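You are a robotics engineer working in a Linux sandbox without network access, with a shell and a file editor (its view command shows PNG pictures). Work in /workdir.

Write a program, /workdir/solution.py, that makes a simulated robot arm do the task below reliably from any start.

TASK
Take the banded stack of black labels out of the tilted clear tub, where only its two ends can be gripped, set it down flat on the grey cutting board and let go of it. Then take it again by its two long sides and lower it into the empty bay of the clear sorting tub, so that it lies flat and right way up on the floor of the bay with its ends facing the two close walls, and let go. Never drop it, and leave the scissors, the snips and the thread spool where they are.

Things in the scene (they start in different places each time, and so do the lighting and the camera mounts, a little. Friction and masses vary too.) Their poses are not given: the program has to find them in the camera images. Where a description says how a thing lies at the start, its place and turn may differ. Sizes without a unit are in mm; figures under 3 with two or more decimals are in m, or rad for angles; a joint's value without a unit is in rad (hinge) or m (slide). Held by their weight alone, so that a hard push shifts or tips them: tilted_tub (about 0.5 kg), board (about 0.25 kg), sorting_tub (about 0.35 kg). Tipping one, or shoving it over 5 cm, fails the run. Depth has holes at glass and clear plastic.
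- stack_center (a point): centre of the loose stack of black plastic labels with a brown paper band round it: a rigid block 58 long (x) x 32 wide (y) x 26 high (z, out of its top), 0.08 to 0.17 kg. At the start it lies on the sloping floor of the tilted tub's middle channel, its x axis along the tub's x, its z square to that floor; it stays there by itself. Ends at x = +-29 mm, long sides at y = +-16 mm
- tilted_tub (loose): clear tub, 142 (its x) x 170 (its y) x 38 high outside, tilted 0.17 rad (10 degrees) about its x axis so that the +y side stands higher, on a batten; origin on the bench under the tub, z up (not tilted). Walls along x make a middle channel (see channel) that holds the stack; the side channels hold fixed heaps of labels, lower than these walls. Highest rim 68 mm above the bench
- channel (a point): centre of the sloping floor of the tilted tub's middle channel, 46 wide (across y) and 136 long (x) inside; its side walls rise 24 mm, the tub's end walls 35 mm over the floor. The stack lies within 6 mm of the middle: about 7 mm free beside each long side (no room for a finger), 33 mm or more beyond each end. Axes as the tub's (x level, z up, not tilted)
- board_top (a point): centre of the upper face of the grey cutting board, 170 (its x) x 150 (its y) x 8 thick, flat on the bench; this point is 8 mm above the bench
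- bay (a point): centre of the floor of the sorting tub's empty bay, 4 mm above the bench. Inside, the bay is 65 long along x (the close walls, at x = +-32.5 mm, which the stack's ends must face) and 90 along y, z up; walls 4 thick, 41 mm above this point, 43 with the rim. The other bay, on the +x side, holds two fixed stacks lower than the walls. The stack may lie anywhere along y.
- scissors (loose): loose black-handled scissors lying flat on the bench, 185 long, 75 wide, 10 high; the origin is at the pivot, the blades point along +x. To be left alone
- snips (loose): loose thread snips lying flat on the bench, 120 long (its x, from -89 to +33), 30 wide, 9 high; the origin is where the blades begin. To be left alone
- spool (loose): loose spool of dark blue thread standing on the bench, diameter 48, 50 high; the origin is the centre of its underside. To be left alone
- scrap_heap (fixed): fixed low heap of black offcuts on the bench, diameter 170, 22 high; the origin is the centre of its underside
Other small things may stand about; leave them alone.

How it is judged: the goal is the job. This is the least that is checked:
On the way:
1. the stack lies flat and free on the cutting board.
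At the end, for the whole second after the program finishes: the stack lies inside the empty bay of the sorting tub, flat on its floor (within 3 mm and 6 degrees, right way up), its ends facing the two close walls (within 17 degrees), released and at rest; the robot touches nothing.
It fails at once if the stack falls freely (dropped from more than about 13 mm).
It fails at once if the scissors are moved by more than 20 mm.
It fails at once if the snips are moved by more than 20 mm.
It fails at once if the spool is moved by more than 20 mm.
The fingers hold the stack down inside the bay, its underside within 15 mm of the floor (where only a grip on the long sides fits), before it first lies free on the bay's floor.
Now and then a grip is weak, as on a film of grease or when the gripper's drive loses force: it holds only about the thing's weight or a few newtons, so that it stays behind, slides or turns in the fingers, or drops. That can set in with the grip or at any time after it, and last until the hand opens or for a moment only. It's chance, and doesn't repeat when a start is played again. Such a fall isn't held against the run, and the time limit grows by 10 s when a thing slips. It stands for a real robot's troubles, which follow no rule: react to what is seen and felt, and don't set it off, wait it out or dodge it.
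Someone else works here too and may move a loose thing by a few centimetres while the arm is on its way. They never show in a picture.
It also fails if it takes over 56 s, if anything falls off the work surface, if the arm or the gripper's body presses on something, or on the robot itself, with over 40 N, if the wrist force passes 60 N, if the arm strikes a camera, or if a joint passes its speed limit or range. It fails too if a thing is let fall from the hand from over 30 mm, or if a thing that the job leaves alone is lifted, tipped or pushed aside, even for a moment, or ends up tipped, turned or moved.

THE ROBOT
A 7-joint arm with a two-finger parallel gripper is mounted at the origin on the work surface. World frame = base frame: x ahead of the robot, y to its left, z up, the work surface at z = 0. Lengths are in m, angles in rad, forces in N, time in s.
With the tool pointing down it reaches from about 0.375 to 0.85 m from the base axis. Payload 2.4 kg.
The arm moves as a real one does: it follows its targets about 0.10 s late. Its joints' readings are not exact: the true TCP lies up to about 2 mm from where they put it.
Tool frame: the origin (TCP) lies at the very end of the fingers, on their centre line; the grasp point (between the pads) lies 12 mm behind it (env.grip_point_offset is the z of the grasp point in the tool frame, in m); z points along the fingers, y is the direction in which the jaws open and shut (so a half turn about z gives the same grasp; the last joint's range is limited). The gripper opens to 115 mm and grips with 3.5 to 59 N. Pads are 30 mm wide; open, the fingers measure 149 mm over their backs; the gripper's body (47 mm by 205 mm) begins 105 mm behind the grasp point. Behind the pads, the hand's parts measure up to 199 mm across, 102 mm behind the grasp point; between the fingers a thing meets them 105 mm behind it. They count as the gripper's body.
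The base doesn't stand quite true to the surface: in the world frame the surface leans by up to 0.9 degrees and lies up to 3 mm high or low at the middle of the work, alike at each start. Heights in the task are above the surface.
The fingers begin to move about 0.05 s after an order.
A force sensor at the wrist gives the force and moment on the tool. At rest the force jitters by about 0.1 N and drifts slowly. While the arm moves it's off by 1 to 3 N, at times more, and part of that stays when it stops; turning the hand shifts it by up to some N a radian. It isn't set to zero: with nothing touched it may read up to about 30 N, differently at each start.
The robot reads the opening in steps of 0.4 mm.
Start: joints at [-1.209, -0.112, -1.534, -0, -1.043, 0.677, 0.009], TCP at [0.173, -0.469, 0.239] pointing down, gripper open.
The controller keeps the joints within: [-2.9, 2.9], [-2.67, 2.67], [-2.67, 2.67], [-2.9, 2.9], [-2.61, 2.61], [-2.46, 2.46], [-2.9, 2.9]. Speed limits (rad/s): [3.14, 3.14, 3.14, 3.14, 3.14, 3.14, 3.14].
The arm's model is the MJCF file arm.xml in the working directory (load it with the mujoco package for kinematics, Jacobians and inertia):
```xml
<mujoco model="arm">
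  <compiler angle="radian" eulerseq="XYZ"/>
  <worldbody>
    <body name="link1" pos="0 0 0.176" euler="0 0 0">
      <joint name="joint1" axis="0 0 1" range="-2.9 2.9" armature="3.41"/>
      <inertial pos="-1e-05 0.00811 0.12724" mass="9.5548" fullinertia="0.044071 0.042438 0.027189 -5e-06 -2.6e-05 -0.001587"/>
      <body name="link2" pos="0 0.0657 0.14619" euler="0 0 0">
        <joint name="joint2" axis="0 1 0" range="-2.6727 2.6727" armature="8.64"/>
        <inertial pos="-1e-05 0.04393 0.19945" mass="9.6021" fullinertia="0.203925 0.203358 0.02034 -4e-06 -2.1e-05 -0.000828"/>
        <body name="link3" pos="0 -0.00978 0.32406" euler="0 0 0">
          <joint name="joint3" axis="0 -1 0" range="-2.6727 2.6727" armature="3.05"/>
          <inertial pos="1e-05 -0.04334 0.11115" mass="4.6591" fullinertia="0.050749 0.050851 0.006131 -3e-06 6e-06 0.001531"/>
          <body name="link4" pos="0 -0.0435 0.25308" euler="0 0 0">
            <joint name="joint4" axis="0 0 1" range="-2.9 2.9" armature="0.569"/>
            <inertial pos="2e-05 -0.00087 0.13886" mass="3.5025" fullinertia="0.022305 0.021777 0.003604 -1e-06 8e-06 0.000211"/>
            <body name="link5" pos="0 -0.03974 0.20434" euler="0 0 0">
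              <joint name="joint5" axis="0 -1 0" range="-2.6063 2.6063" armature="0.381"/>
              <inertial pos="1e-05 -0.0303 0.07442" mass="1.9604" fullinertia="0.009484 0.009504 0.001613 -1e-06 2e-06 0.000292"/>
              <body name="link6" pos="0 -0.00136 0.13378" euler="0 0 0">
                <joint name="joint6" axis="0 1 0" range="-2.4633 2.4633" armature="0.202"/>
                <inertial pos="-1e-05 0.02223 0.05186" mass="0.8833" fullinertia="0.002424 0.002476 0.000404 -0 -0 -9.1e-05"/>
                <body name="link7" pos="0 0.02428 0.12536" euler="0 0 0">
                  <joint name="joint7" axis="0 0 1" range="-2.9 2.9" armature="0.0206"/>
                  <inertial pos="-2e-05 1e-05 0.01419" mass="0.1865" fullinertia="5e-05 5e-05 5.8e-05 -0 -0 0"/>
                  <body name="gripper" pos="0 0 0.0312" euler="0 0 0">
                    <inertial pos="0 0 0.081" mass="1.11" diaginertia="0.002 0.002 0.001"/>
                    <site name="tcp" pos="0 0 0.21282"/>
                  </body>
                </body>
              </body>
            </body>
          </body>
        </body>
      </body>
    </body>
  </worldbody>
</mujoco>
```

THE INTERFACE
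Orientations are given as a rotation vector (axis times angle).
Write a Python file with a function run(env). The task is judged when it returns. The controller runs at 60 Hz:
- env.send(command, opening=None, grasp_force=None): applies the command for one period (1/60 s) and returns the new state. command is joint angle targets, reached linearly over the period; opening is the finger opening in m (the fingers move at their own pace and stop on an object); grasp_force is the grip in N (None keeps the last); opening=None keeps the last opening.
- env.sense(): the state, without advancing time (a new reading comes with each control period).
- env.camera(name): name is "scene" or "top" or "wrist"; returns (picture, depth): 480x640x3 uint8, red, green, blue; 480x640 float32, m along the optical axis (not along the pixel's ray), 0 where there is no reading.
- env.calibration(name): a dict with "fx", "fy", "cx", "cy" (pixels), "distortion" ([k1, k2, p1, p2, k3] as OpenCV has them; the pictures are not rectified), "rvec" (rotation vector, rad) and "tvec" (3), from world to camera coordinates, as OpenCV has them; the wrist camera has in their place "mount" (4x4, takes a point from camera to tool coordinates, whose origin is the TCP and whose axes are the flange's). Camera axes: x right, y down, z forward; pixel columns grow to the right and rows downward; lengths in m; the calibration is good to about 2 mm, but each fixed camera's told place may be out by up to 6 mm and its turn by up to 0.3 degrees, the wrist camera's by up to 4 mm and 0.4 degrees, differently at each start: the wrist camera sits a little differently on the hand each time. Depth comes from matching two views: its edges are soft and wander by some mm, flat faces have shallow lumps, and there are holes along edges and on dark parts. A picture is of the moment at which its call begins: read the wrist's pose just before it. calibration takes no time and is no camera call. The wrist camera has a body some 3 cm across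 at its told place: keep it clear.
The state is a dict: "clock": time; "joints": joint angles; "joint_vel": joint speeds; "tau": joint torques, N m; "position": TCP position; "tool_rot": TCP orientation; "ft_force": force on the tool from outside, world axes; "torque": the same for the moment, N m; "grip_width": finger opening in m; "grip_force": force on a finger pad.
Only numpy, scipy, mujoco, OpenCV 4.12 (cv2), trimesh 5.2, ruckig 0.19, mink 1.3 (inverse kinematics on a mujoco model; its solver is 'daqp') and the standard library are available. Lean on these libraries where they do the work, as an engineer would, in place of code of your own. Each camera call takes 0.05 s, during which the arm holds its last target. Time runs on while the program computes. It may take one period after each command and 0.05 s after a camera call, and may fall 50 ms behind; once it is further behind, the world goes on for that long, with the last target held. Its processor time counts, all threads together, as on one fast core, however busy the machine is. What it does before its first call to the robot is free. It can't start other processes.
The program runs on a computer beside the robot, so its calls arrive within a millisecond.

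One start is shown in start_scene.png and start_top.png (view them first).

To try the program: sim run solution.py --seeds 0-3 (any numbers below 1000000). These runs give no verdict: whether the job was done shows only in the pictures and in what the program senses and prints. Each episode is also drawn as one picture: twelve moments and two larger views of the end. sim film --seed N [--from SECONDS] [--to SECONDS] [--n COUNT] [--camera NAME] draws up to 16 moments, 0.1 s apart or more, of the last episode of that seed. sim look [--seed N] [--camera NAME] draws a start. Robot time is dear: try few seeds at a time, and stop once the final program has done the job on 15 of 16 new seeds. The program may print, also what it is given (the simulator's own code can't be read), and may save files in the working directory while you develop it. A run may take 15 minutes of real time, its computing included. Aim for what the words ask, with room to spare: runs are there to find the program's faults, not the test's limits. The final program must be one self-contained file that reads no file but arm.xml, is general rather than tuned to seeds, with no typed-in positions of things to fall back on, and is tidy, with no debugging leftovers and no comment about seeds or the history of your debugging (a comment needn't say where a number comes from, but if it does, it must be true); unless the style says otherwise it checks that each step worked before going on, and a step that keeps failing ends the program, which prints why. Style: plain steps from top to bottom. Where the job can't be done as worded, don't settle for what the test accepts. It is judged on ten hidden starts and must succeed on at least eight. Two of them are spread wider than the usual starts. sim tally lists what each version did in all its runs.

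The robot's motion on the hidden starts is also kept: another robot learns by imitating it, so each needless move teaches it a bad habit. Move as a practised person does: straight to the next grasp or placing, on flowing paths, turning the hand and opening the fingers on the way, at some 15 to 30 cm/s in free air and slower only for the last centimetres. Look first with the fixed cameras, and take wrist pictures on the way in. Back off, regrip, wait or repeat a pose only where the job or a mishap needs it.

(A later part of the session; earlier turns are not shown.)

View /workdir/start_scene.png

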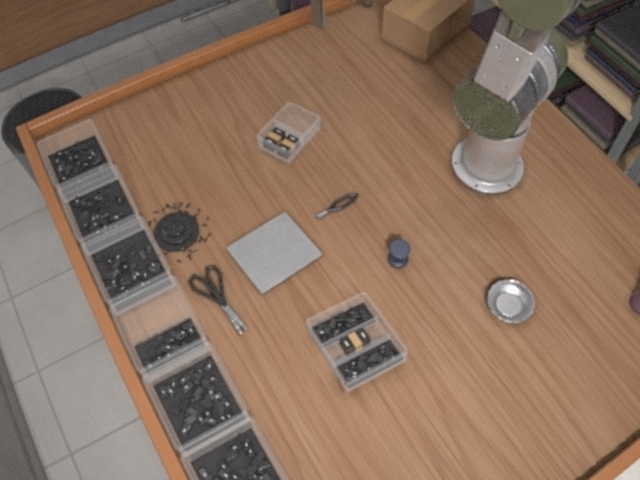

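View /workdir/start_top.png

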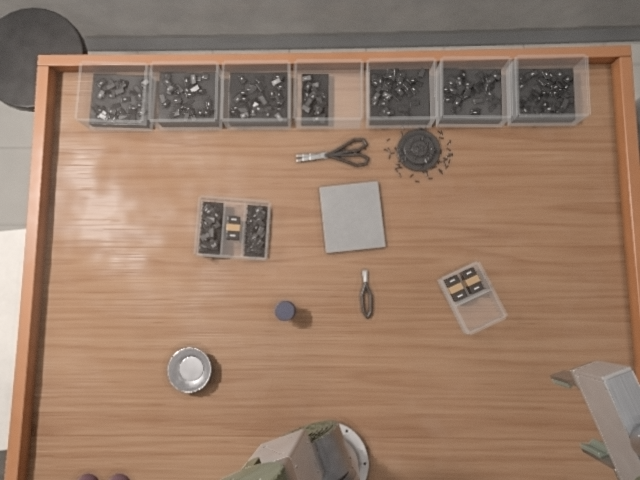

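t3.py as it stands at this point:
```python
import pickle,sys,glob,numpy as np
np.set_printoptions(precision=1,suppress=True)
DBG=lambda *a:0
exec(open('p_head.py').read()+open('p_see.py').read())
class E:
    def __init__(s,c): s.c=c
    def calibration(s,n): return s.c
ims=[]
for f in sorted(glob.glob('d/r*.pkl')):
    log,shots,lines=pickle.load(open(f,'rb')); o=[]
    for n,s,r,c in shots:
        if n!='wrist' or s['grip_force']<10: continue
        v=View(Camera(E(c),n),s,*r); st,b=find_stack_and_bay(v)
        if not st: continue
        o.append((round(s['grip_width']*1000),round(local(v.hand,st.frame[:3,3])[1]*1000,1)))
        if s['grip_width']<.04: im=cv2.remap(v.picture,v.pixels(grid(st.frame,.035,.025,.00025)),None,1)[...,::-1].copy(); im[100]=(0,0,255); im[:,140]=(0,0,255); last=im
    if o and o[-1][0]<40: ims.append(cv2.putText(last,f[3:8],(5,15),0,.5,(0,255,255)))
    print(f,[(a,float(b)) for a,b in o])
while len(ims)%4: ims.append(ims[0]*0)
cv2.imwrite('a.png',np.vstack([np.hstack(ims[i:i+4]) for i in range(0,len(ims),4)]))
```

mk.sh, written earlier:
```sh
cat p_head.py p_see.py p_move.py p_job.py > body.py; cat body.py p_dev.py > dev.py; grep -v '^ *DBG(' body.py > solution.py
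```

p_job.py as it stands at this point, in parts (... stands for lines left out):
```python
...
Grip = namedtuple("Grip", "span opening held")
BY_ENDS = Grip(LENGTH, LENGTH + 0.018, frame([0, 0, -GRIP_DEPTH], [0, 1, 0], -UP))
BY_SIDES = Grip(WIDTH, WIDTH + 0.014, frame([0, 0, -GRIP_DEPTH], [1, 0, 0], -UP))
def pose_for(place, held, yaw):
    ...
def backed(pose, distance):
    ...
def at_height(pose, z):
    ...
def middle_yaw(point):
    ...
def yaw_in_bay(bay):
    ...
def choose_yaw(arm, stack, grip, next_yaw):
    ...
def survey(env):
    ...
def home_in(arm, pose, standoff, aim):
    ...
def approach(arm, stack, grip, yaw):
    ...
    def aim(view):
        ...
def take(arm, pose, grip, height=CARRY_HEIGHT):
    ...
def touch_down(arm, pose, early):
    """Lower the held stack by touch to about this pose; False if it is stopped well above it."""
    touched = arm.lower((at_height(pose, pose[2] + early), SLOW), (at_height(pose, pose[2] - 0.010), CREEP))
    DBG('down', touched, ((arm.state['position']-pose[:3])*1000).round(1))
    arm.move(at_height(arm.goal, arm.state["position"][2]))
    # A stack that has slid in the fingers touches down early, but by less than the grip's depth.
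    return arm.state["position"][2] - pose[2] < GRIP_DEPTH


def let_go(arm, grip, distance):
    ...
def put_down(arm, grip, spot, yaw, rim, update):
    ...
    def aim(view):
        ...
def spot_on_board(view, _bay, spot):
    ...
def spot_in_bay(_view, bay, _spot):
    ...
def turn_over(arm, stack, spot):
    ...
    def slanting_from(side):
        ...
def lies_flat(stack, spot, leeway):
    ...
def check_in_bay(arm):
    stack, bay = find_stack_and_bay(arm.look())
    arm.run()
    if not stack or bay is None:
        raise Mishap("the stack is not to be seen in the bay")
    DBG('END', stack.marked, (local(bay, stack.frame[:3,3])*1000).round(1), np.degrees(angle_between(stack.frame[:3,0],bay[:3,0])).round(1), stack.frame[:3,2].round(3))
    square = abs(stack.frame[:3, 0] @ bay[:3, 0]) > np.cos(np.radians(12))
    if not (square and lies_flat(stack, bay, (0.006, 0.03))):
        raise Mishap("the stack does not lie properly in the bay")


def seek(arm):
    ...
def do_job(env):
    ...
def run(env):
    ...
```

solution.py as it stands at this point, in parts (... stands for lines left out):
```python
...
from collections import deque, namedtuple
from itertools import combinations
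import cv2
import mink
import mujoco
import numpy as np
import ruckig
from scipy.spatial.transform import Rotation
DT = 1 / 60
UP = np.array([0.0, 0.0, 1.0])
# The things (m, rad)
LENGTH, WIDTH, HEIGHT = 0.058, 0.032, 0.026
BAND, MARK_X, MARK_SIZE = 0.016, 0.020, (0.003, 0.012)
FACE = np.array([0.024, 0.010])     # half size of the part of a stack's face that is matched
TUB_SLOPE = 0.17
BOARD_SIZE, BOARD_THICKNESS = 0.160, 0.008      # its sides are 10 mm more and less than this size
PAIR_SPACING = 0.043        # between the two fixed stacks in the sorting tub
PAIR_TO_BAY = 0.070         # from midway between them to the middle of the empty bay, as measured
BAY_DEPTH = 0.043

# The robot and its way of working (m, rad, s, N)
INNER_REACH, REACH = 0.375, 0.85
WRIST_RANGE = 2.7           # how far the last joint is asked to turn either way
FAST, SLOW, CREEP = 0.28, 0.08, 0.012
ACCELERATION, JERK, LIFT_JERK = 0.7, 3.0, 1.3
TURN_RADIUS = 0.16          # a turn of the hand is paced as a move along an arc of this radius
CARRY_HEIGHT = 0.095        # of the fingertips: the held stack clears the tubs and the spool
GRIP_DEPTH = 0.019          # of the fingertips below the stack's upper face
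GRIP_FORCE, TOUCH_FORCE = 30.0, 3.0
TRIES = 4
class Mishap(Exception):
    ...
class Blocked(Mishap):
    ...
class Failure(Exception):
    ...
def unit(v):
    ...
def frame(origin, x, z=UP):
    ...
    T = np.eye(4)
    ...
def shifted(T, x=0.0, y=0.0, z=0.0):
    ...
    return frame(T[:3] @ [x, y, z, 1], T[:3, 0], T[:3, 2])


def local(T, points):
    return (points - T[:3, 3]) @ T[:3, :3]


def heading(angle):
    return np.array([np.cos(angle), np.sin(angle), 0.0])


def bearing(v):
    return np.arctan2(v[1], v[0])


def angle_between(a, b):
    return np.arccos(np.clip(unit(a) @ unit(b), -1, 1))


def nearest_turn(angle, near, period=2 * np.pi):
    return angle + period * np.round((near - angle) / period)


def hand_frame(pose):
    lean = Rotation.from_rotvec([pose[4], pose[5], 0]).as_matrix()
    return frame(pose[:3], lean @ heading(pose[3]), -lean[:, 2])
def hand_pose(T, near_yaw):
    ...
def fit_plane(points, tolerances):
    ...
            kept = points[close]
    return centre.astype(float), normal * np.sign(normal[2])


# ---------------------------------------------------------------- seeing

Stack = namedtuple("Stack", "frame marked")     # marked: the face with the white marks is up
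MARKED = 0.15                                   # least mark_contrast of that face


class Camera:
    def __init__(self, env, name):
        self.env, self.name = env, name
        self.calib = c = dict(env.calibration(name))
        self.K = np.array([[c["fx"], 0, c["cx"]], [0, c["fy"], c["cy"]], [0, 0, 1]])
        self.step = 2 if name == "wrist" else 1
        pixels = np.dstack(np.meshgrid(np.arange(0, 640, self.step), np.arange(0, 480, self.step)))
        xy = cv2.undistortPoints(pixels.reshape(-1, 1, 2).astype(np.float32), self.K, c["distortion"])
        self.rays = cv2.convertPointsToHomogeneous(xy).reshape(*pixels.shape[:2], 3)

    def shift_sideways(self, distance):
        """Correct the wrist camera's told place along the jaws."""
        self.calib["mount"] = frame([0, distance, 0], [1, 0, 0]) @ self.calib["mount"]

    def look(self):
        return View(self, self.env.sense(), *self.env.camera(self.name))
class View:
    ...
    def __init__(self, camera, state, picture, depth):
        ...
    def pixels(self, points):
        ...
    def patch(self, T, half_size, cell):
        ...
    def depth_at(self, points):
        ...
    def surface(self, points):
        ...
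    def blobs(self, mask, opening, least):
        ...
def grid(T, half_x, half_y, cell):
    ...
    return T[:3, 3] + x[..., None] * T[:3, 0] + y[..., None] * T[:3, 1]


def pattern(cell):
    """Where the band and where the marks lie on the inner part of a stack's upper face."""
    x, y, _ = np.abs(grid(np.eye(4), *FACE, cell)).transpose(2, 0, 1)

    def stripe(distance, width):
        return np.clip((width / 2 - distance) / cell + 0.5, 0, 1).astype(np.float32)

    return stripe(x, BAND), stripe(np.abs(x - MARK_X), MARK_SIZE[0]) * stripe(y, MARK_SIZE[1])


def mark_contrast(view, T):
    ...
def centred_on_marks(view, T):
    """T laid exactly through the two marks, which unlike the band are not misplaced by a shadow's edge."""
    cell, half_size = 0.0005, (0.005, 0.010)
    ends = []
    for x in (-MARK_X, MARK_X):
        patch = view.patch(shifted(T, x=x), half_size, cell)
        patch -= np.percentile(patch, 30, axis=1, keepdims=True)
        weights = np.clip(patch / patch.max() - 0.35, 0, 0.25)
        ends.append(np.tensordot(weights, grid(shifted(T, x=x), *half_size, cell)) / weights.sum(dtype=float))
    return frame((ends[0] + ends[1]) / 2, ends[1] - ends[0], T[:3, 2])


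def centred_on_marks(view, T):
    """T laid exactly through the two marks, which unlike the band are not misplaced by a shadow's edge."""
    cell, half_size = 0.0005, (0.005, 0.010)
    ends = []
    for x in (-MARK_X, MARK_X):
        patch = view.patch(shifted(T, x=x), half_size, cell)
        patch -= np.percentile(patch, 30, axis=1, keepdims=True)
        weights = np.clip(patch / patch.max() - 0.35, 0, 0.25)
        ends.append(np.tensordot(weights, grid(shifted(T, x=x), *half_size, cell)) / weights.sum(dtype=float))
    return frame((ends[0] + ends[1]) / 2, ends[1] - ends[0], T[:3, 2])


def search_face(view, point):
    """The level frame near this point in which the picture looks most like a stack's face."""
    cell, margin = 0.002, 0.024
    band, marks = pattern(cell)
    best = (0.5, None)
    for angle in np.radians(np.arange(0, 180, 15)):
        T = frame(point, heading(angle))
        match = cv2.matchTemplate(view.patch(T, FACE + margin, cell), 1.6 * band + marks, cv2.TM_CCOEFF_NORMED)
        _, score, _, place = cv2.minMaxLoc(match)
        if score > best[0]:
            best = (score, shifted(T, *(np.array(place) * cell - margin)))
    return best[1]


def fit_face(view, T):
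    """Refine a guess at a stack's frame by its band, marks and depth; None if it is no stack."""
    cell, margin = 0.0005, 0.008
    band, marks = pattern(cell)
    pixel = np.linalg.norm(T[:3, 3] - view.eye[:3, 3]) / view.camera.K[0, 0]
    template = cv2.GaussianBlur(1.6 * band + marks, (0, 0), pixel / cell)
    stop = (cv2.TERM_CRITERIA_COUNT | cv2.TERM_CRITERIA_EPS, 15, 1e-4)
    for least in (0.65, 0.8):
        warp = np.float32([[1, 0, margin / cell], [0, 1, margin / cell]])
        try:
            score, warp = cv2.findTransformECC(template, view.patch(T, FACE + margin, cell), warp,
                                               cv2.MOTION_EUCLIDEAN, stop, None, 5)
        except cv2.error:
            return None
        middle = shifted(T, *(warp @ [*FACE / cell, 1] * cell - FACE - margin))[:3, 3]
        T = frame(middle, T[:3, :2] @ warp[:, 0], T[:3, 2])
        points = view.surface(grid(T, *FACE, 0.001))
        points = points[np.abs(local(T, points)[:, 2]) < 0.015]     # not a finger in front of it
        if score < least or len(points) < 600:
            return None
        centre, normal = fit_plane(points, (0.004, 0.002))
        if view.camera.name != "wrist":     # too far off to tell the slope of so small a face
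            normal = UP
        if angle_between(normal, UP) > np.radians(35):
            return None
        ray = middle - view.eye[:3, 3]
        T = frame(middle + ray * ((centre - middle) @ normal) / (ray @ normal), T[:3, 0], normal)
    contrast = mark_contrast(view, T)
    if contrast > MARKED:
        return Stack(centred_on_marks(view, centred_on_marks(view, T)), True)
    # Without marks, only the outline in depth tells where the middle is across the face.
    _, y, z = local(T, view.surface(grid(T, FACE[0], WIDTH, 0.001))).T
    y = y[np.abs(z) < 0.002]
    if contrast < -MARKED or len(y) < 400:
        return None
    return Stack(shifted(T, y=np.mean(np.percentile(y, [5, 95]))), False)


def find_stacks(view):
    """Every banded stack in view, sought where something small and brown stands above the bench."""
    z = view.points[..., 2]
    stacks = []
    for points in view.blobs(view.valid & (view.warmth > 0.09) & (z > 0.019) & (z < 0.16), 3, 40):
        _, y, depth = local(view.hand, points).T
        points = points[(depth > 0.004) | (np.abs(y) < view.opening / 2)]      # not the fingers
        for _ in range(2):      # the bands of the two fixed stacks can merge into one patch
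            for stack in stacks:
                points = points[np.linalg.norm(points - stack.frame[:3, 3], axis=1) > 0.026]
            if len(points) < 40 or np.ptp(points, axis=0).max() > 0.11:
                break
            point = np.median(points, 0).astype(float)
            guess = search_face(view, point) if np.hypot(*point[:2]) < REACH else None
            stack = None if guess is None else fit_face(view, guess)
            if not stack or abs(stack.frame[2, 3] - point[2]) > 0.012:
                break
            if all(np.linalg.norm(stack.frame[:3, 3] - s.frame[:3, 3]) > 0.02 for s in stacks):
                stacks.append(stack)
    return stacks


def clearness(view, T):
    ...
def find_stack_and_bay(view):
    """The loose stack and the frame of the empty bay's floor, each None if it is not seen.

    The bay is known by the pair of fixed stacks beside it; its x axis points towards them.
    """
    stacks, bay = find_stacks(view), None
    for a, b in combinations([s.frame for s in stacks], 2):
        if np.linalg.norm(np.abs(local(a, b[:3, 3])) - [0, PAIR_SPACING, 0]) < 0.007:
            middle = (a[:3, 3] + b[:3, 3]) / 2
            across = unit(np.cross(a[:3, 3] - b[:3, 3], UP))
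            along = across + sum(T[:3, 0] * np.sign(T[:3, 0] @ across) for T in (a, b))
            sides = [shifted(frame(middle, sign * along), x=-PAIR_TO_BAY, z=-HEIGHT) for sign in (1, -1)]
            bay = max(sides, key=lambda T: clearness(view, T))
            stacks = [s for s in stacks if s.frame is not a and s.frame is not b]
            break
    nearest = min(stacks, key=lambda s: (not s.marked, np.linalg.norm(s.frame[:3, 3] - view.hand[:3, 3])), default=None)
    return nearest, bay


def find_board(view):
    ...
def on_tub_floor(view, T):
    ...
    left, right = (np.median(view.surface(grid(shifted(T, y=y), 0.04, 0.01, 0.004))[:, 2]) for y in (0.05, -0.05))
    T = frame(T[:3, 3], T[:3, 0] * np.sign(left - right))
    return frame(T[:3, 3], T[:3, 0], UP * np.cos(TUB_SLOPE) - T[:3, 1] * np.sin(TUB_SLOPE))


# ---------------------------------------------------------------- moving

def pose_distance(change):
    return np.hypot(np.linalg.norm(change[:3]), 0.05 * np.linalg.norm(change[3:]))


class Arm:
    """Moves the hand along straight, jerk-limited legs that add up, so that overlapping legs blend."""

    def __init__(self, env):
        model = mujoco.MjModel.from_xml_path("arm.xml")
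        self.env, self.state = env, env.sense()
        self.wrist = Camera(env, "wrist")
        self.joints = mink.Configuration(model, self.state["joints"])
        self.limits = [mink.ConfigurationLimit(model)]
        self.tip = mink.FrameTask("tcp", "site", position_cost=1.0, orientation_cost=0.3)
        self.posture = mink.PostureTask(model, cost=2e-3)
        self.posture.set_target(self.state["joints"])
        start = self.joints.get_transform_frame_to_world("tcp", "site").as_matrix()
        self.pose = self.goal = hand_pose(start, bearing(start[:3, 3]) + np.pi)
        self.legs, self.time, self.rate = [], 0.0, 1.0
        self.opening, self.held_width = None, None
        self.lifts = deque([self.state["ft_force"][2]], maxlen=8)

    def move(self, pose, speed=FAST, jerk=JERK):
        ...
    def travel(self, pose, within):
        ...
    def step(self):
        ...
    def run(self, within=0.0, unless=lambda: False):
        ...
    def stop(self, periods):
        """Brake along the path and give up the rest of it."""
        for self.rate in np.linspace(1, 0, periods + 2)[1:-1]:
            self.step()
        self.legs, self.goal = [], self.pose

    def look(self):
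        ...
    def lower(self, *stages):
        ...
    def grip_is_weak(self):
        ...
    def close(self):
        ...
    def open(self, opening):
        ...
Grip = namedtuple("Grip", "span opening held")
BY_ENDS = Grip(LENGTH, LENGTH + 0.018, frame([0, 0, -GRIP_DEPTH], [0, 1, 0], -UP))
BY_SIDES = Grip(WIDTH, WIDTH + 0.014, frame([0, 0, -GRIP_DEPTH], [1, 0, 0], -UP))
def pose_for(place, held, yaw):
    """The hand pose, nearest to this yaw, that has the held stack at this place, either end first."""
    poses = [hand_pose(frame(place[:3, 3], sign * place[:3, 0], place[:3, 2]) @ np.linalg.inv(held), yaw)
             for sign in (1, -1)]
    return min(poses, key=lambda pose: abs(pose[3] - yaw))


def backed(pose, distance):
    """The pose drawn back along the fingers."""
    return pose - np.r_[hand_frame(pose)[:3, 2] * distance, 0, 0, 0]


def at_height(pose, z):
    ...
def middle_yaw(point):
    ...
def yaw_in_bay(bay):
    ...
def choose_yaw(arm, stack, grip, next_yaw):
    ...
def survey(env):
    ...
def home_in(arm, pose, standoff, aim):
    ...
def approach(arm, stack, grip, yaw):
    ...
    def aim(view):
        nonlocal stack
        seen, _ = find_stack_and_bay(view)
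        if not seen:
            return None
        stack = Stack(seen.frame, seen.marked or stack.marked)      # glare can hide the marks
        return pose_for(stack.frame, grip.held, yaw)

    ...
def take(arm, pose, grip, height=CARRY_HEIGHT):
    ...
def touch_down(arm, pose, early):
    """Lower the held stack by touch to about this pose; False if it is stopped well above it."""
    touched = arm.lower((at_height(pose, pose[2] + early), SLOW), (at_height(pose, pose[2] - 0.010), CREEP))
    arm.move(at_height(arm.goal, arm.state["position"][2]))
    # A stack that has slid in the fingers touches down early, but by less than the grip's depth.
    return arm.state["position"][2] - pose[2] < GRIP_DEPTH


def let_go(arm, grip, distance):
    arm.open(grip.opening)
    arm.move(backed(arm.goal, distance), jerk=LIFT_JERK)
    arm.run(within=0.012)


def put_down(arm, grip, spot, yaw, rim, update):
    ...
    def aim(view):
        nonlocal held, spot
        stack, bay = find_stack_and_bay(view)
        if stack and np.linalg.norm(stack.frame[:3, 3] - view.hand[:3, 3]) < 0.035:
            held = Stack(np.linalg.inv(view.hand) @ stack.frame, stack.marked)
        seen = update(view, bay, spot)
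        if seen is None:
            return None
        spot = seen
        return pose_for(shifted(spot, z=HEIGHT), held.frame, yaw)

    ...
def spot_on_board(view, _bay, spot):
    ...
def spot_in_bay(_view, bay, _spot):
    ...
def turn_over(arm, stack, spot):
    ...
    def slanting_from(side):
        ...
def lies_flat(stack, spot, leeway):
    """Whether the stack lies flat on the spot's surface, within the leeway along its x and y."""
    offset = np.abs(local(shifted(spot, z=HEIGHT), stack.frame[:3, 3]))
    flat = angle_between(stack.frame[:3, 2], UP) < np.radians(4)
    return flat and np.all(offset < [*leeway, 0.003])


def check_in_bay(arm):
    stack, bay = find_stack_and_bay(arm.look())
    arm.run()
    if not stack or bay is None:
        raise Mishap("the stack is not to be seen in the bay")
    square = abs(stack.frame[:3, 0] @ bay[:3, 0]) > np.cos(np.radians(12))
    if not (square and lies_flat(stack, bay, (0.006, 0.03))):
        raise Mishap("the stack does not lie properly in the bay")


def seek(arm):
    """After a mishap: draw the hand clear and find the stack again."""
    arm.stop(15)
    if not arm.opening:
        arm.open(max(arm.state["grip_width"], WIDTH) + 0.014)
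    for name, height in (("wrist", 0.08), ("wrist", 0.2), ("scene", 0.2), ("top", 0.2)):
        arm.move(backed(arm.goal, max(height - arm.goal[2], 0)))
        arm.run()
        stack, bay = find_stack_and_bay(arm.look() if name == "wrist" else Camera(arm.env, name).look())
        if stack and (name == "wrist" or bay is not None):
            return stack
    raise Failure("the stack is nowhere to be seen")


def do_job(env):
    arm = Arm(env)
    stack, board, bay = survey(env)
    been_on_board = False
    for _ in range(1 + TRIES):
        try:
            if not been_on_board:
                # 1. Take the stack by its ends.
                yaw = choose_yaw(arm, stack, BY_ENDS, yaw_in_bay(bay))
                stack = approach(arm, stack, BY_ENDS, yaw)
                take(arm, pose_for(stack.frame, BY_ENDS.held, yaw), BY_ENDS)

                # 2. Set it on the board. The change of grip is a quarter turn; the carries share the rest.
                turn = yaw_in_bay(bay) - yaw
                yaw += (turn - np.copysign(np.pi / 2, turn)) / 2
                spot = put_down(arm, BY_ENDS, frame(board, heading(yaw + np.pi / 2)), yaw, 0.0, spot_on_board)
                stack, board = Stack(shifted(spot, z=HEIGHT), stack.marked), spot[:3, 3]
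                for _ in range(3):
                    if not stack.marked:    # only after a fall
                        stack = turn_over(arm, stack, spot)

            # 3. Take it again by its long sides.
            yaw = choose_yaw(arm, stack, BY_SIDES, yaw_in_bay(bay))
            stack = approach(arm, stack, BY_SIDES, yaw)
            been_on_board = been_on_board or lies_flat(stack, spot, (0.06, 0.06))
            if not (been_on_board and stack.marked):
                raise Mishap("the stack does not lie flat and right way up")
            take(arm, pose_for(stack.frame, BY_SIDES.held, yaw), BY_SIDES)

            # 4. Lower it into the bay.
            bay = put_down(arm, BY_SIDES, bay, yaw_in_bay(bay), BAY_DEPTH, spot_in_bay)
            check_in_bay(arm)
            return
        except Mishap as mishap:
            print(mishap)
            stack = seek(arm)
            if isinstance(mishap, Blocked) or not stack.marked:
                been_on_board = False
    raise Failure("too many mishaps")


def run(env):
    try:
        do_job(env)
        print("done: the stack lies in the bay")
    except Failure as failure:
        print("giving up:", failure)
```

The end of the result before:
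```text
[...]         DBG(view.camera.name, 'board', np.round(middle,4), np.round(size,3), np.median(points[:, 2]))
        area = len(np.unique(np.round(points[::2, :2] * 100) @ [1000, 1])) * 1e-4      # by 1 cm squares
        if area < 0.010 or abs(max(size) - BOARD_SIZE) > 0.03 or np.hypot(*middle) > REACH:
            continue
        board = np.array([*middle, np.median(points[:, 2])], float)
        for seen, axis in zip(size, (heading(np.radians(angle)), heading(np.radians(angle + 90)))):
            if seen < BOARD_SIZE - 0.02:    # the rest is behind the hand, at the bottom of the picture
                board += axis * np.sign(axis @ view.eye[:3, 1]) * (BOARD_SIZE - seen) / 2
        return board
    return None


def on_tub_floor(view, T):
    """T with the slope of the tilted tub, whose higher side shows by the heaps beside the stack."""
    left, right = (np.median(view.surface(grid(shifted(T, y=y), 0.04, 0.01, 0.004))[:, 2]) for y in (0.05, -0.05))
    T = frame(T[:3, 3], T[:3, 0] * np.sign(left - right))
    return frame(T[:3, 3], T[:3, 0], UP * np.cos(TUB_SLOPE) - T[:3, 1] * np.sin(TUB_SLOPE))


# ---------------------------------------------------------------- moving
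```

```bash
cd /workdir; python - <<'E'
s=open('p_see.py').read()
s=s.replace('''        weights = np.clip(patch / patch.max() - 0.35, 0, 0.25)
        ends.append(np.tensordot(weights, grid(shifted(T, x=x), *half_size, cell)) / weights.sum(dtype=float))
''','''        if patch.max() < 0.1:       # hidden, or outside the picture
            return T
        weights = np.clip(patch / patch.max() - 0.35, 0, 0.25)
        ends.append(np.tensordot(weights, grid(shifted(T, x=x), *half_size, cell)) / weights.sum(dtype=float))
    if abs(np.linalg.norm(ends[1] - ends[0]) - 2 * MARK_X) > 0.002:
        return T
''')
s=s.replace('''    nearest = min(stacks, key=lambda s: (not s.marked, np.linalg.norm(s.frame[:3, 3] - view.hand[:3, 3])), default=None)
    return nearest, bay''','''    return min(stacks, key=lambda s: (not s.marked, distance(s.frame, view.hand)), default=None), bay''')
s=s.replace("np.linalg.norm(stack.frame[:3, 3] - s.frame[:3, 3]) > 0.02","distance(stack.frame, s.frame) > 0.02")
s=s.replace("def shift_sideways(self, distance)","def shift_sideways(self, shift)").replace("frame([0, distance, 0]","frame([0, shift, 0]")
s=s.replace("def stripe(distance, width):\n        return np.clip((width / 2 - distance)","def stripe(offset, width):\n        return np.clip((width / 2 - offset)")
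s=s.replace("1.6 * band","BAND_WEIGHT * band").replace('''# least mark_contrast of that face
''','''# least mark_contrast of that face
BAND_WEIGHT = 1.6                               # of the band against the marks in a View.patch
''').replace("match = cv2.matchTemplate(view.patch(T, FACE + margin, cell), BAND_WEIGHT * band + marks, cv2","match = cv2.matchTemplate(view.patch(T, FACE + margin, cell), template, cv2").replace("    best = (0.5, None)\n","    template = BAND_WEIGHT * band + marks\n    best = (0.5, None)\n")
open('p_see.py','w').write(s)
h=open('p_head.py').read()
h=h.replace('''def heading(''','''def distance(A, B):
    return np.linalg.norm(A[:3, 3] - B[:3, 3])


def heading(''').replace('''def nearest_turn(angle, near, period=2 * np.pi):
    return angle + period * np.round((near - angle) / period)''','''def nearest_turn(angle, near):
    return angle + 2 * np.pi * np.round((near - angle) / (2 * np.pi))''').replace("# from midway between them to the middle of the empty bay, as measured","# from midway between them to the middle of the empty bay")
open('p_head.py','w').write(h)
m=open('p_move.py').read()
m=m.replace('''        for self.rate in np.linspace(1, 0, periods + 2)[1:-1]:
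            self.step()''','''        for rate in np.linspace(1, 0, periods + 2)[1:-1]:
            self.rate = rate
            self.step()''').replace('''        self.legs, self.time, self.rate = [], 0.0, 1.0
        self.opening, self.held_width = None, None
        self.lifts = deque([self.state["ft_force"][2]], maxlen=8)
''','''        self.legs = []
        self.time, self.rate = 0.0, 1.0     # the legs' clock, and its pace in the next period
        self.opening, self.held_width = None, None
        self.lifts = deque([self.state["ft_force"][2]], maxlen=8)       # latest upward forces on the hand
''').replace('''def pose_distance(change):
''','''def pose_distance(change):
    """About how far this change of pose moves the fingers."""
''')
open('p_move.py','w').write(m)
j=open('p_job.py').read()
j=j.replace("def backed(pose, distance)","def backed(pose, length)").replace("[:3, 2] * distance, 0","[:3, 2] * length, 0")
j=j.replace('''def let_go(arm, grip, distance):
''','''def let_go(arm, grip, retreat):
''').replace("backed(arm.goal, distance)","backed(arm.goal, retreat)")
j=j.replace("np.linalg.norm(stack.frame[:3, 3] - view.hand[:3, 3]) < 0.035","distance(stack.frame, view.hand) < 0.035")
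j=j.replace("        if not seen:\n            return None\n        stack = Stack","        if not seen or distance(seen.frame, stack.frame) > 0.08:\n            return None\n        stack = Stack")
j=j.replace("def seek(arm):","def seek(arm, bay):").replace("stack = seek(arm)","stack = seek(arm, bay)").replace('''        stack, bay = find_stack_and_bay(arm.look() if name == "wrist" else Camera(arm.env, name).look())
        if stack and (name == "wrist" or bay is not None):
''','''        stack, _ = find_stack_and_bay(arm.look() if name == "wrist" else Camera(arm.env, name).look())
        if stack and distance(stack.frame, shifted(bay, x=PAIR_TO_BAY, z=HEIGHT)) > 0.04:       # not a fixed one
''')
j=j.replace('''    touched = arm.lower((at_h''','''    arm.lower((at_h''').replace("DBG('down', touched,","DBG('down',")
j=j.replace('''"""Lower the held stack by touch to about this pose; False if it is stopped well above it."""''','''"""Lower the held stack by touch, creeping from early above the pose; False if it is stopped well above."""''')
j=j.replace('''    DBG('END',''','''    DBG('END',''').replace('''        raise Mishap("the stack does not lie properly in the bay")
''','''        raise Mishap("the stack does not lie properly in the bay")
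    x, y, _ = local(bay, stack.frame[:3, 3]) * 1000
    print(f"done: the stack lies flat in the bay, {x:.1f} mm along and {y:.1f} mm across from its middle")
''').replace('''        print("done: the stack lies in the bay")
''','')
j=j.replace('''def check_in_bay(arm):
''','''def check_in_bay(arm):
    """Look at the result while the hand draws back."""
''')
open('p_job.py','w').write(j)
E
sh mk.sh; awk 'length>120{print FILENAME": "FNR}' solution.py; wc -l solution.py; sed -n '1,60p;/^# -* moving/,$p' solution.py;  python t3.py | head -5
```

```text
779 solution.py
"""Move the banded stack from the tilted tub, by way of the cutting board, into the sorting tub.

Frames are 4x4 matrices in the world. A stack's frame sits in the middle of its upper face, x along
its length and z out of that face. A hand pose is the vector (x, y, z, yaw, lean_x, lean_y): the
hand points down, is turned by yaw and then leant by the rotation vector (lean_x, lean_y, 0).
"""
from collections import deque, namedtuple
from itertools import combinations

import cv2
import mink
import mujoco
import numpy as np
import ruckig
from scipy.spatial.transform import Rotation

DT = 1 / 60
UP = np.array([0.0, 0.0, 1.0])

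# The things (m, rad)
LENGTH, WIDTH, HEIGHT = 0.058, 0.032, 0.026
BAND, MARK_X, MARK_SIZE = 0.016, 0.020, (0.003, 0.012)
FACE = np.array([0.024, 0.010])     # half size of the part of a stack's face that is matched
TUB_SLOPE = 0.17
BOARD_SIZE, BOARD_THICKNESS = 0.160, 0.008      # its sides are 10 mm more and less than this size
PAIR_SPACING = 0.043        # between the two fixed stacks in the sorting tub
PAIR_TO_BAY = 0.070         # from midway between them to the middle of the empty bay
BAY_DEPTH = 0.043

# The robot and its way of working (m, rad, s, N)
INNER_REACH, REACH = 0.375, 0.85
WRIST_RANGE = 2.7           # how far the last joint is asked to turn either way
FAST, SLOW, CREEP = 0.28, 0.08, 0.012
ACCELERATION, JERK, LIFT_JERK = 0.7, 3.0, 1.3
TURN_RADIUS = 0.16          # a turn of the hand is paced as a move along an arc of this radius
CARRY_HEIGHT = 0.095        # of the fingertips: the held stack clears the tubs and the spool
GRIP_DEPTH = 0.019          # of the fingertips below the stack's upper face
GRIP_FORCE, TOUCH_FORCE = 30.0, 3.0
TRIES = 4


class Mishap(Exception):
    """A step went wrong with the hand empty: the stack can be sought and taken again."""


class Blocked(Mishap):
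    """The fingers found no room beside the stack."""


class Failure(Exception):
    """The job cannot go on."""


# ---------------------------------------------------------------- geometry

def unit(v):
    return v / np.linalg.norm(v)


def frame(origin, x, z=UP):
# ---------------------------------------------------------------- moving

def pose_distance(change):
    """About how far this change of pose moves the fingers."""
    return np.hypot(np.linalg.norm(change[:3]), 0.05 * np.linalg.norm(change[3:]))


class Arm:
    """Moves the hand along straight, jerk-limited legs that add up, so that overlapping legs blend."""

    def __init__(self, env):
        model = mujoco.MjModel.from_xml_path("arm.xml")
        self.env, self.state = env, env.sense()
        self.wrist = Camera(env, "wrist")
        self.joints = mink.Configuration(model, self.state["joints"])
        self.limits = [mink.ConfigurationLimit(model)]
        self.tip = mink.FrameTask("tcp", "site", position_cost=1.0, orientation_cost=0.3)
        self.posture = mink.PostureTask(model, cost=2e-3)
        self.posture.set_target(self.state["joints"])
        start = self.joints.get_transform_frame_to_world("tcp", "site").as_matrix()
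        self.pose = self.goal = hand_pose(start, bearing(start[:3, 3]) + np.pi)
        self.legs = []
        self.time, self.rate = 0.0, 1.0     # the legs' clock, and its pace in the next period
        self.opening, self.held_width = None, None
        self.lifts = deque([self.state["ft_force"][2]], maxlen=8)       # latest upward forces on the hand

    def move(self, pose, speed=FAST, jerk=JERK):
        """Start a leg from the last goal to this pose."""
        change = pose - self.goal
        length = np.hypot(np.linalg.norm(change[:3]), TURN_RADIUS * np.linalg.norm(change[3:]))
        if length < 1e-5:
            return
        request, profile = ruckig.InputParameter(1), ruckig.Trajectory(1)
        request.target_position = [length]
        request.max_velocity, request.max_acceleration, request.max_jerk = [speed], [ACCELERATION], [jerk]
        ruckig.Ruckig(1).calculate(request, profile)
        self.legs.append((self.time, profile, change, length))
        self.goal = pose

    def travel(self, pose, within):
        """Go in free air until this near to the pose, bending round the base where a line is too close."""
        start, change = self.goal, pose - self.goal
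        share = -start[:2] @ change[:2] / max(change[:2] @ change[:2], 1e-9)
        via = start + share * change
        if 0.2 < share < 0.8 and np.linalg.norm(via[:2]) < INNER_REACH:
            via[:2] = unit(via[:2]) * (INNER_REACH + 0.02)
            self.move(via)
            self.run(within=0.085)
        self.move(pose)
        self.run(within)

    def step(self):
        """One control period. Raises Mishap if the fingers have lost what they held."""
        self.time += DT * self.rate
        self.rate = 1.0
        self.legs = [leg for leg in self.legs if self.time - leg[0] < leg[1].duration]
        self.pose = self.goal - sum(change * (1 - profile.at_time(self.time - start)[0][0] / length)
                                    for start, profile, change, length in self.legs)
        self.tip.set_target(mink.SE3.from_matrix(hand_frame(self.pose)))
        for _ in range(2):
            speeds = mink.solve_ik(self.joints, [self.tip, self.posture], DT, "daqp", 1e-4, limits=self.limits)
            self.joints.integrate_inplace(speeds, DT)
        self.state = self.env.send(self.joints.q, self.opening, GRIP_FORCE)
        self.lifts.append(self.state["ft_force"][2])
        if self.held_width and self.state["grip_width"] < self.held_width - 0.008:
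            self.held_width = None
            raise Mishap("the stack slipped out of the fingers")

    def run(self, within=0.0, unless=lambda: False):
        """Follow the legs until the goal is this near."""
        while self.legs and pose_distance(self.goal - self.pose) > within and not unless():
            self.step()

    def stop(self, periods):
        """Brake along the path and give up the rest of it."""
        for rate in np.linspace(1, 0, periods + 2)[1:-1]:
            self.rate = rate
            self.step()
        self.legs, self.goal = [], self.pose

    def look(self):
        """A wrist picture in passing: the targets just before and after make up for its three periods."""
        self.rate = 2.5
        self.step()
        self.rate = 2.5
        return self.wrist.look()

    def lower(self, *stages):
        """Go through the (pose, speed) stages until something bears the hand; True if it does."""
        free = np.mean(self.lifts)
        for pose, speed in stages:
            while pose_distance(pose - self.pose) > 0.001:
                self.move(pose, speed)
                self.step()
                if self.lifts[-1] - free > TOUCH_FORCE:
                    self.stop(0)
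                    for _ in range(5):      # a jolt passes, a real contact stays
                        self.step()
                    if np.mean(list(self.lifts)[-3:]) - free > TOUCH_FORCE:
                        return True
        return False

    def grip_is_weak(self):
        return self.state["grip_force"] < GRIP_FORCE / 2

    def close(self):
        """Shut the fingers and give the width at which they come to rest."""
        self.opening = 0.0
        widths = []
        while len(widths) < 12 or (abs(widths[-1] - widths[-5]) > 0.0005 and len(widths) < 90):
            self.step()
            widths.append(self.state["grip_width"])
        return widths[-1]

    def open(self, opening):
        self.opening, self.held_width = opening, None
        for _ in range(60):
            self.step()
            if self.state["grip_width"] > opening - 0.004:
                return
        raise Failure("the fingers do not open")


# ---------------------------------------------------------------- the steps

# span: what the fingers close on; opening: how wide they come and go; held: the stack's frame in the hand's frame
Grip = namedtuple("Grip", "span opening held")
BY_ENDS = Grip(LENGTH, LENGTH + 0.018, frame([0, 0, -GRIP_DEPTH], [0, 1, 0], -UP))
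BY_SIDES = Grip(WIDTH, WIDTH + 0.014, frame([0, 0, -GRIP_DEPTH], [1, 0, 0], -UP))


def pose_for(place, held, yaw):
    """The hand pose, nearest to this yaw, that has the held stack at this place, either end first."""
    poses = [hand_pose(frame(place[:3, 3], sign * place[:3, 0], place[:3, 2]) @ np.linalg.inv(held), yaw)
             for sign in (1, -1)]
    return min(poses, key=lambda pose: abs(pose[3] - yaw))


def backed(pose, length):
    """The pose drawn back along the fingers."""
    return pose - np.r_[hand_frame(pose)[:3, 2] * length, 0, 0, 0]


def at_height(pose, z):
    return np.r_[pose[:2], z, pose[3:]]


def middle_yaw(point):
    """The hand's yaw over this point with the last joint in the middle of its range."""
    return bearing(point) + np.pi


def yaw_in_bay(bay):
    """The yaw that has the wrist camera over the fixed stacks, where the held one does not hide them."""
    return nearest_turn(bearing(-bay[:3, 0]), middle_yaw(bay[:3, 3]))


def choose_yaw(arm, stack, grip, next_yaw):
    """Of the two ways round to take the stack, the one in range with the least turning in all."""
    middle = middle_yaw(stack.frame[:3, 3])
    yaws = pose_for(stack.frame, grip.held, middle)[3] + np.pi * np.array([-1, 0, 1])
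    return min(yaws[np.abs(yaws - middle) < WRIST_RANGE], key=lambda y: abs(y - arm.goal[3]) + 1.1 * abs(next_yaw - y))


def survey(env):
    """The stack, the middle of the board and the bay, from the fixed cameras."""
    stack = board = bay = None
    for name in ("top", "scene"):
        view = Camera(env, name).look()
        seen_stack, seen_bay = find_stack_and_bay(view)
        if stack is None and seen_stack and seen_bay is not None:
            stack, bay = Stack(on_tub_floor(view, seen_stack.frame), True), seen_bay
        if board is None:
            board = find_board(view)
        if stack is not None and board is not None:
            return stack, board, bay
    raise Failure("the fixed cameras do not show the " + ("stack and the bay" if stack is None else "board"))


def home_in(arm, pose, standoff, aim):
    """Come up to the standoff before a pose, which aim(view) corrects, until it holds still in the pictures."""
    wider = 0.0
    for look in range(2 + TRIES):
        arm.move(backed(pose, standoff + wider))
        arm.run(within=0.008 if look else 0.035)
        seen = aim(arm.look())
        if seen is None:
            wider = min(wider + 0.06, 0.12) if look else 0.0    # step back for a wider view
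            continue
        change, pose = pose_distance(seen - pose), seen
        if look and change < 0.003:
            arm.move(backed(pose, standoff))
            arm.run(within=0.008)
            return pose
        wider = 0.0
    return None


def approach(arm, stack, grip, yaw):
    """Bring the open hand just over the stack. Gives the stack as seen from there."""
    def aim(view):
        nonlocal stack
        seen, _ = find_stack_and_bay(view)
        if not seen or distance(seen.frame, stack.frame) > 0.08:
            return None
        stack = Stack(seen.frame, seen.marked or stack.marked)      # glare can hide the marks
        return pose_for(stack.frame, grip.held, yaw)

    arm.opening = grip.opening
    pose = pose_for(stack.frame, grip.held, yaw)
    if np.linalg.norm((pose - arm.goal)[:2]) > 0.03:
        arm.travel(backed(pose, 0.11), within=0.07)
    if home_in(arm, pose, 0.045, aim) is None:
        raise Mishap("the wrist camera does not show the stack at rest")
    return stack


def take(arm, pose, grip, height=CARRY_HEIGHT):
    """Go down to the pose, grip the stack and lift it. A grip that feels weak is taken afresh."""
    for _ in range(TRIES):
        if arm.lower((pose, SLOW)):
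            short = arm.state["position"][2] - pose[2]
            if short > 0.007:
                raise Blocked("the fingers met something on the way down")
            pose = at_height(pose, pose[2] + short + 0.002)
            arm.move(pose)
        width = arm.close()
        if abs(width - grip.span) > 0.004:
            raise Mishap(f"the fingers closed to {width * 1000:.0f} mm, not on the stack")
        arm.held_width = width
        arm.move(backed(pose, height - pose[2]), jerk=LIFT_JERK)
        arm.run(within=0.025, unless=arm.grip_is_weak)
        if not arm.grip_is_weak():
            return
        print("the grip is weak: putting the stack back to grip it afresh")
        arm.stop(8)
        arm.lower((pose, SLOW))
        arm.open(grip.opening)
    raise Failure("the grip stays weak")


def touch_down(arm, pose, early):
    """Lower the held stack by touch, creeping from early above the pose; False if it is stopped well above."""
    arm.lower((at_height(pose, pose[2] + early), SLOW), (at_height(pose, pose[2] - 0.010), CREEP))
    arm.move(at_height(arm.goal, arm.state["position"][2]))
    # A stack that has slid in the fingers touches down early, but by less than the grip's depth.
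    return arm.state["position"][2] - pose[2] < GRIP_DEPTH


def let_go(arm, grip, retreat):
    arm.open(grip.opening)
    arm.move(backed(arm.goal, retreat), jerk=LIFT_JERK)
    arm.run(within=0.012)


def put_down(arm, grip, spot, yaw, rim, update):
    """Carry the stack to a spot (a frame on a surface), set it down and let go. Gives the spot as last seen.

    The stack stays above the rim until it is lined up. update(view, bay, spot) gives the spot as a
    wrist picture shows it. Stack and spot are measured in the same picture, so that the camera's
    own error cancels.
    """
    held = Stack(grip.held, True)

    def aim(view):
        nonlocal held, spot
        stack, bay = find_stack_and_bay(view)
        if stack and distance(stack.frame, view.hand) < 0.035:
            held = Stack(np.linalg.inv(view.hand) @ stack.frame, stack.marked)
        seen = update(view, bay, spot)
        if seen is None:
            return None
        spot = seen
        return pose_for(shifted(spot, z=HEIGHT), held.frame, yaw)

    pose = pose_for(shifted(spot, z=HEIGHT), held.frame, yaw)
    arm.travel(at_height(pose, CARRY_HEIGHT), within=0.05)
    for _ in range(TRIES):
        pose = home_in(arm, pose, rim + 0.017, aim)
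        if pose is None:
            raise Failure("the wrist camera does not show where to put the stack")
        if touch_down(arm, pose, early=0.003 if held.marked else 0.003 + WIDTH - HEIGHT):
            arm.wrist.shift_sideways(-held.frame[1, 3])     # the jaws had the stack centred
            let_go(arm, grip, rim + 0.04)
            return spot
        print("the stack met something on the way down: lining it up again")
    raise Failure("the stack keeps meeting something on the way down")


def spot_on_board(view, _bay, spot):
    """The spot at the board's height as seen; it follows the board sideways only if that has moved."""
    board = find_board(view)
    if board is None:
        return None
    moved = np.linalg.norm(board[:2] - spot[:2, 3]) > 0.018
    return frame(board if moved else [*spot[:2, 3], board[2]], spot[:3, 0])


def spot_in_bay(_view, bay, _spot):
    return bay


def turn_over(arm, stack, spot):
    """Give a stack that has tumbled a quarter roll on the board, towards having its marks up."""
    stack = approach(arm, stack, BY_ENDS, choose_yaw(arm, stack, BY_ENDS, arm.goal[3]))
    if stack.marked:
        return stack
    half = (WIDTH + HEIGHT) / 4
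    upright = pose_for(stack.frame, BY_ENDS.held, arm.goal[3])
    middle = shifted(stack.frame, z=-half)[:3, 3]
    front = -hand_frame(upright)[:3, 0]     # the side that the wrist camera sees

    def slanting_from(side):
        return backed(hand_pose(frame(middle, -front, -UP - side), upright[3]), 0.004)

    # The face on the side that the hand comes from ends up on top.
    arm.move(backed(slanting_from(front), 0.045))
    arm.run()
    contrast = mark_contrast(arm.look(), frame(middle + half * front, stack.frame[:3, 0], front))
    side = front if contrast > MARKED else -front
    arm.move(backed(slanting_from(side), 0.045))
    arm.run(within=0.003)
    take(arm, slanting_from(side), BY_ENDS, height=middle[2] + 0.04)
    arm.move(at_height(slanting_from(-side), middle[2] + 0.025))
    arm.run(within=0.003)
    if not touch_down(arm, slanting_from(-side), early=0.008):
        raise Failure("the stack cannot be set down after rolling it")
    let_go(arm, BY_ENDS, 0.05)
    return Stack(shifted(spot, z=HEIGHT), contrast > MARKED)


def lies_flat(stack, spot, leeway):
    """Whether the stack lies flat on the spot's surface, within the leeway along its x and y."""
    offset = np.abs(local(shifted(spot, z=HEIGHT), stack.frame[:3, 3]))
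    flat = angle_between(stack.frame[:3, 2], UP) < np.radians(4)
    return flat and np.all(offset < [*leeway, 0.003])


def check_in_bay(arm):
    """Look at the result while the hand draws back."""
    stack, bay = find_stack_and_bay(arm.look())
    arm.run()
    if not stack or bay is None:
        raise Mishap("the stack is not to be seen in the bay")
    square = abs(stack.frame[:3, 0] @ bay[:3, 0]) > np.cos(np.radians(12))
    if not (square and lies_flat(stack, bay, (0.006, 0.03))):
        raise Mishap("the stack does not lie properly in the bay")
    x, y, _ = local(bay, stack.frame[:3, 3]) * 1000
    print(f"done: the stack lies flat in the bay, {x:.1f} mm along and {y:.1f} mm across from its middle")


def seek(arm, bay):
    """After a mishap: draw the hand clear and find the stack again."""
    arm.stop(15)
    if not arm.opening:
        arm.open(max(arm.state["grip_width"], WIDTH) + 0.014)
    for name, height in (("wrist", 0.08), ("wrist", 0.2), ("scene", 0.2), ("top", 0.2)):
        arm.move(backed(arm.goal, max(height - arm.goal[2], 0)))
        arm.run()
        stack, _ = find_stack_and_bay(arm.look() if name == "wrist" else Camera(arm.env, name).look())
        if stack and distance(stack.frame, shifted(bay, x=PAIR_TO_BAY, z=HEIGHT)) > 0.04:       # not a fixed one
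            return stack
    raise Failure("the stack is nowhere to be seen")


def do_job(env):
    arm = Arm(env)
    stack, board, bay = survey(env)
    been_on_board = False
    for _ in range(1 + TRIES):
        try:
            if not been_on_board:
                # 1. Take the stack by its ends.
                yaw = choose_yaw(arm, stack, BY_ENDS, yaw_in_bay(bay))
                stack = approach(arm, stack, BY_ENDS, yaw)
                take(arm, pose_for(stack.frame, BY_ENDS.held, yaw), BY_ENDS)

                # 2. Set it on the board. The change of grip is a quarter turn; the carries share the rest.
                turn = yaw_in_bay(bay) - yaw
                yaw += (turn - np.copysign(np.pi / 2, turn)) / 2
                spot = put_down(arm, BY_ENDS, frame(board, heading(yaw + np.pi / 2)), yaw, 0.0, spot_on_board)
                stack, board = Stack(shifted(spot, z=HEIGHT), stack.marked), spot[:3, 3]
                for _ in range(3):
                    if not stack.marked:    # only after a fall
                        stack = turn_over(arm, stack, spot)

            # 3. Take it again by its long sides.
            yaw = choose_yaw(arm, stack, BY_SIDES, yaw_in_bay(bay))
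            stack = approach(arm, stack, BY_SIDES, yaw)
            been_on_board = been_on_board or lies_flat(stack, spot, (0.06, 0.06))
            if not (been_on_board and stack.marked):
                raise Mishap("the stack does not lie flat and right way up")
            take(arm, pose_for(stack.frame, BY_SIDES.held, yaw), BY_SIDES)

            # 4. Lower it into the bay.
            bay = put_down(arm, BY_SIDES, bay, yaw_in_bay(bay), BAY_DEPTH, spot_in_bay)
            check_in_bay(arm)
            return
        except Mishap as mishap:
            print(mishap)
            stack = seek(arm, bay)
            if isinstance(mishap, Blocked) or not stack.marked:
                been_on_board = False
    raise Failure("too many mishaps")


def run(env):
    try:
        do_job(env)
    except Failure as failure:
        print("giving up:", failure)
d/r001787455.pkl [(58, 0.9), (58, 0.9), (32, 0.8), (32, 0.9)]
d/r037478553.pkl [(58, -0.3), (58, -0.4), (32, -0.0), (32, -0.1)]
d/r050446406.pkl [(58, -0.2), (58, -0.1), (32, -0.2), (32, -0.2), (32, -0.2)]
d/r270684549.pkl [(58, -1.5), (58, -1.5), (32, -1.6), (32, -1.7)]
d/r313270062.pkl [(58, -1.9), (58, -1.9), (58, -1.8), (58, -1.9), (32, -1.6), (32, -1.6)]
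```

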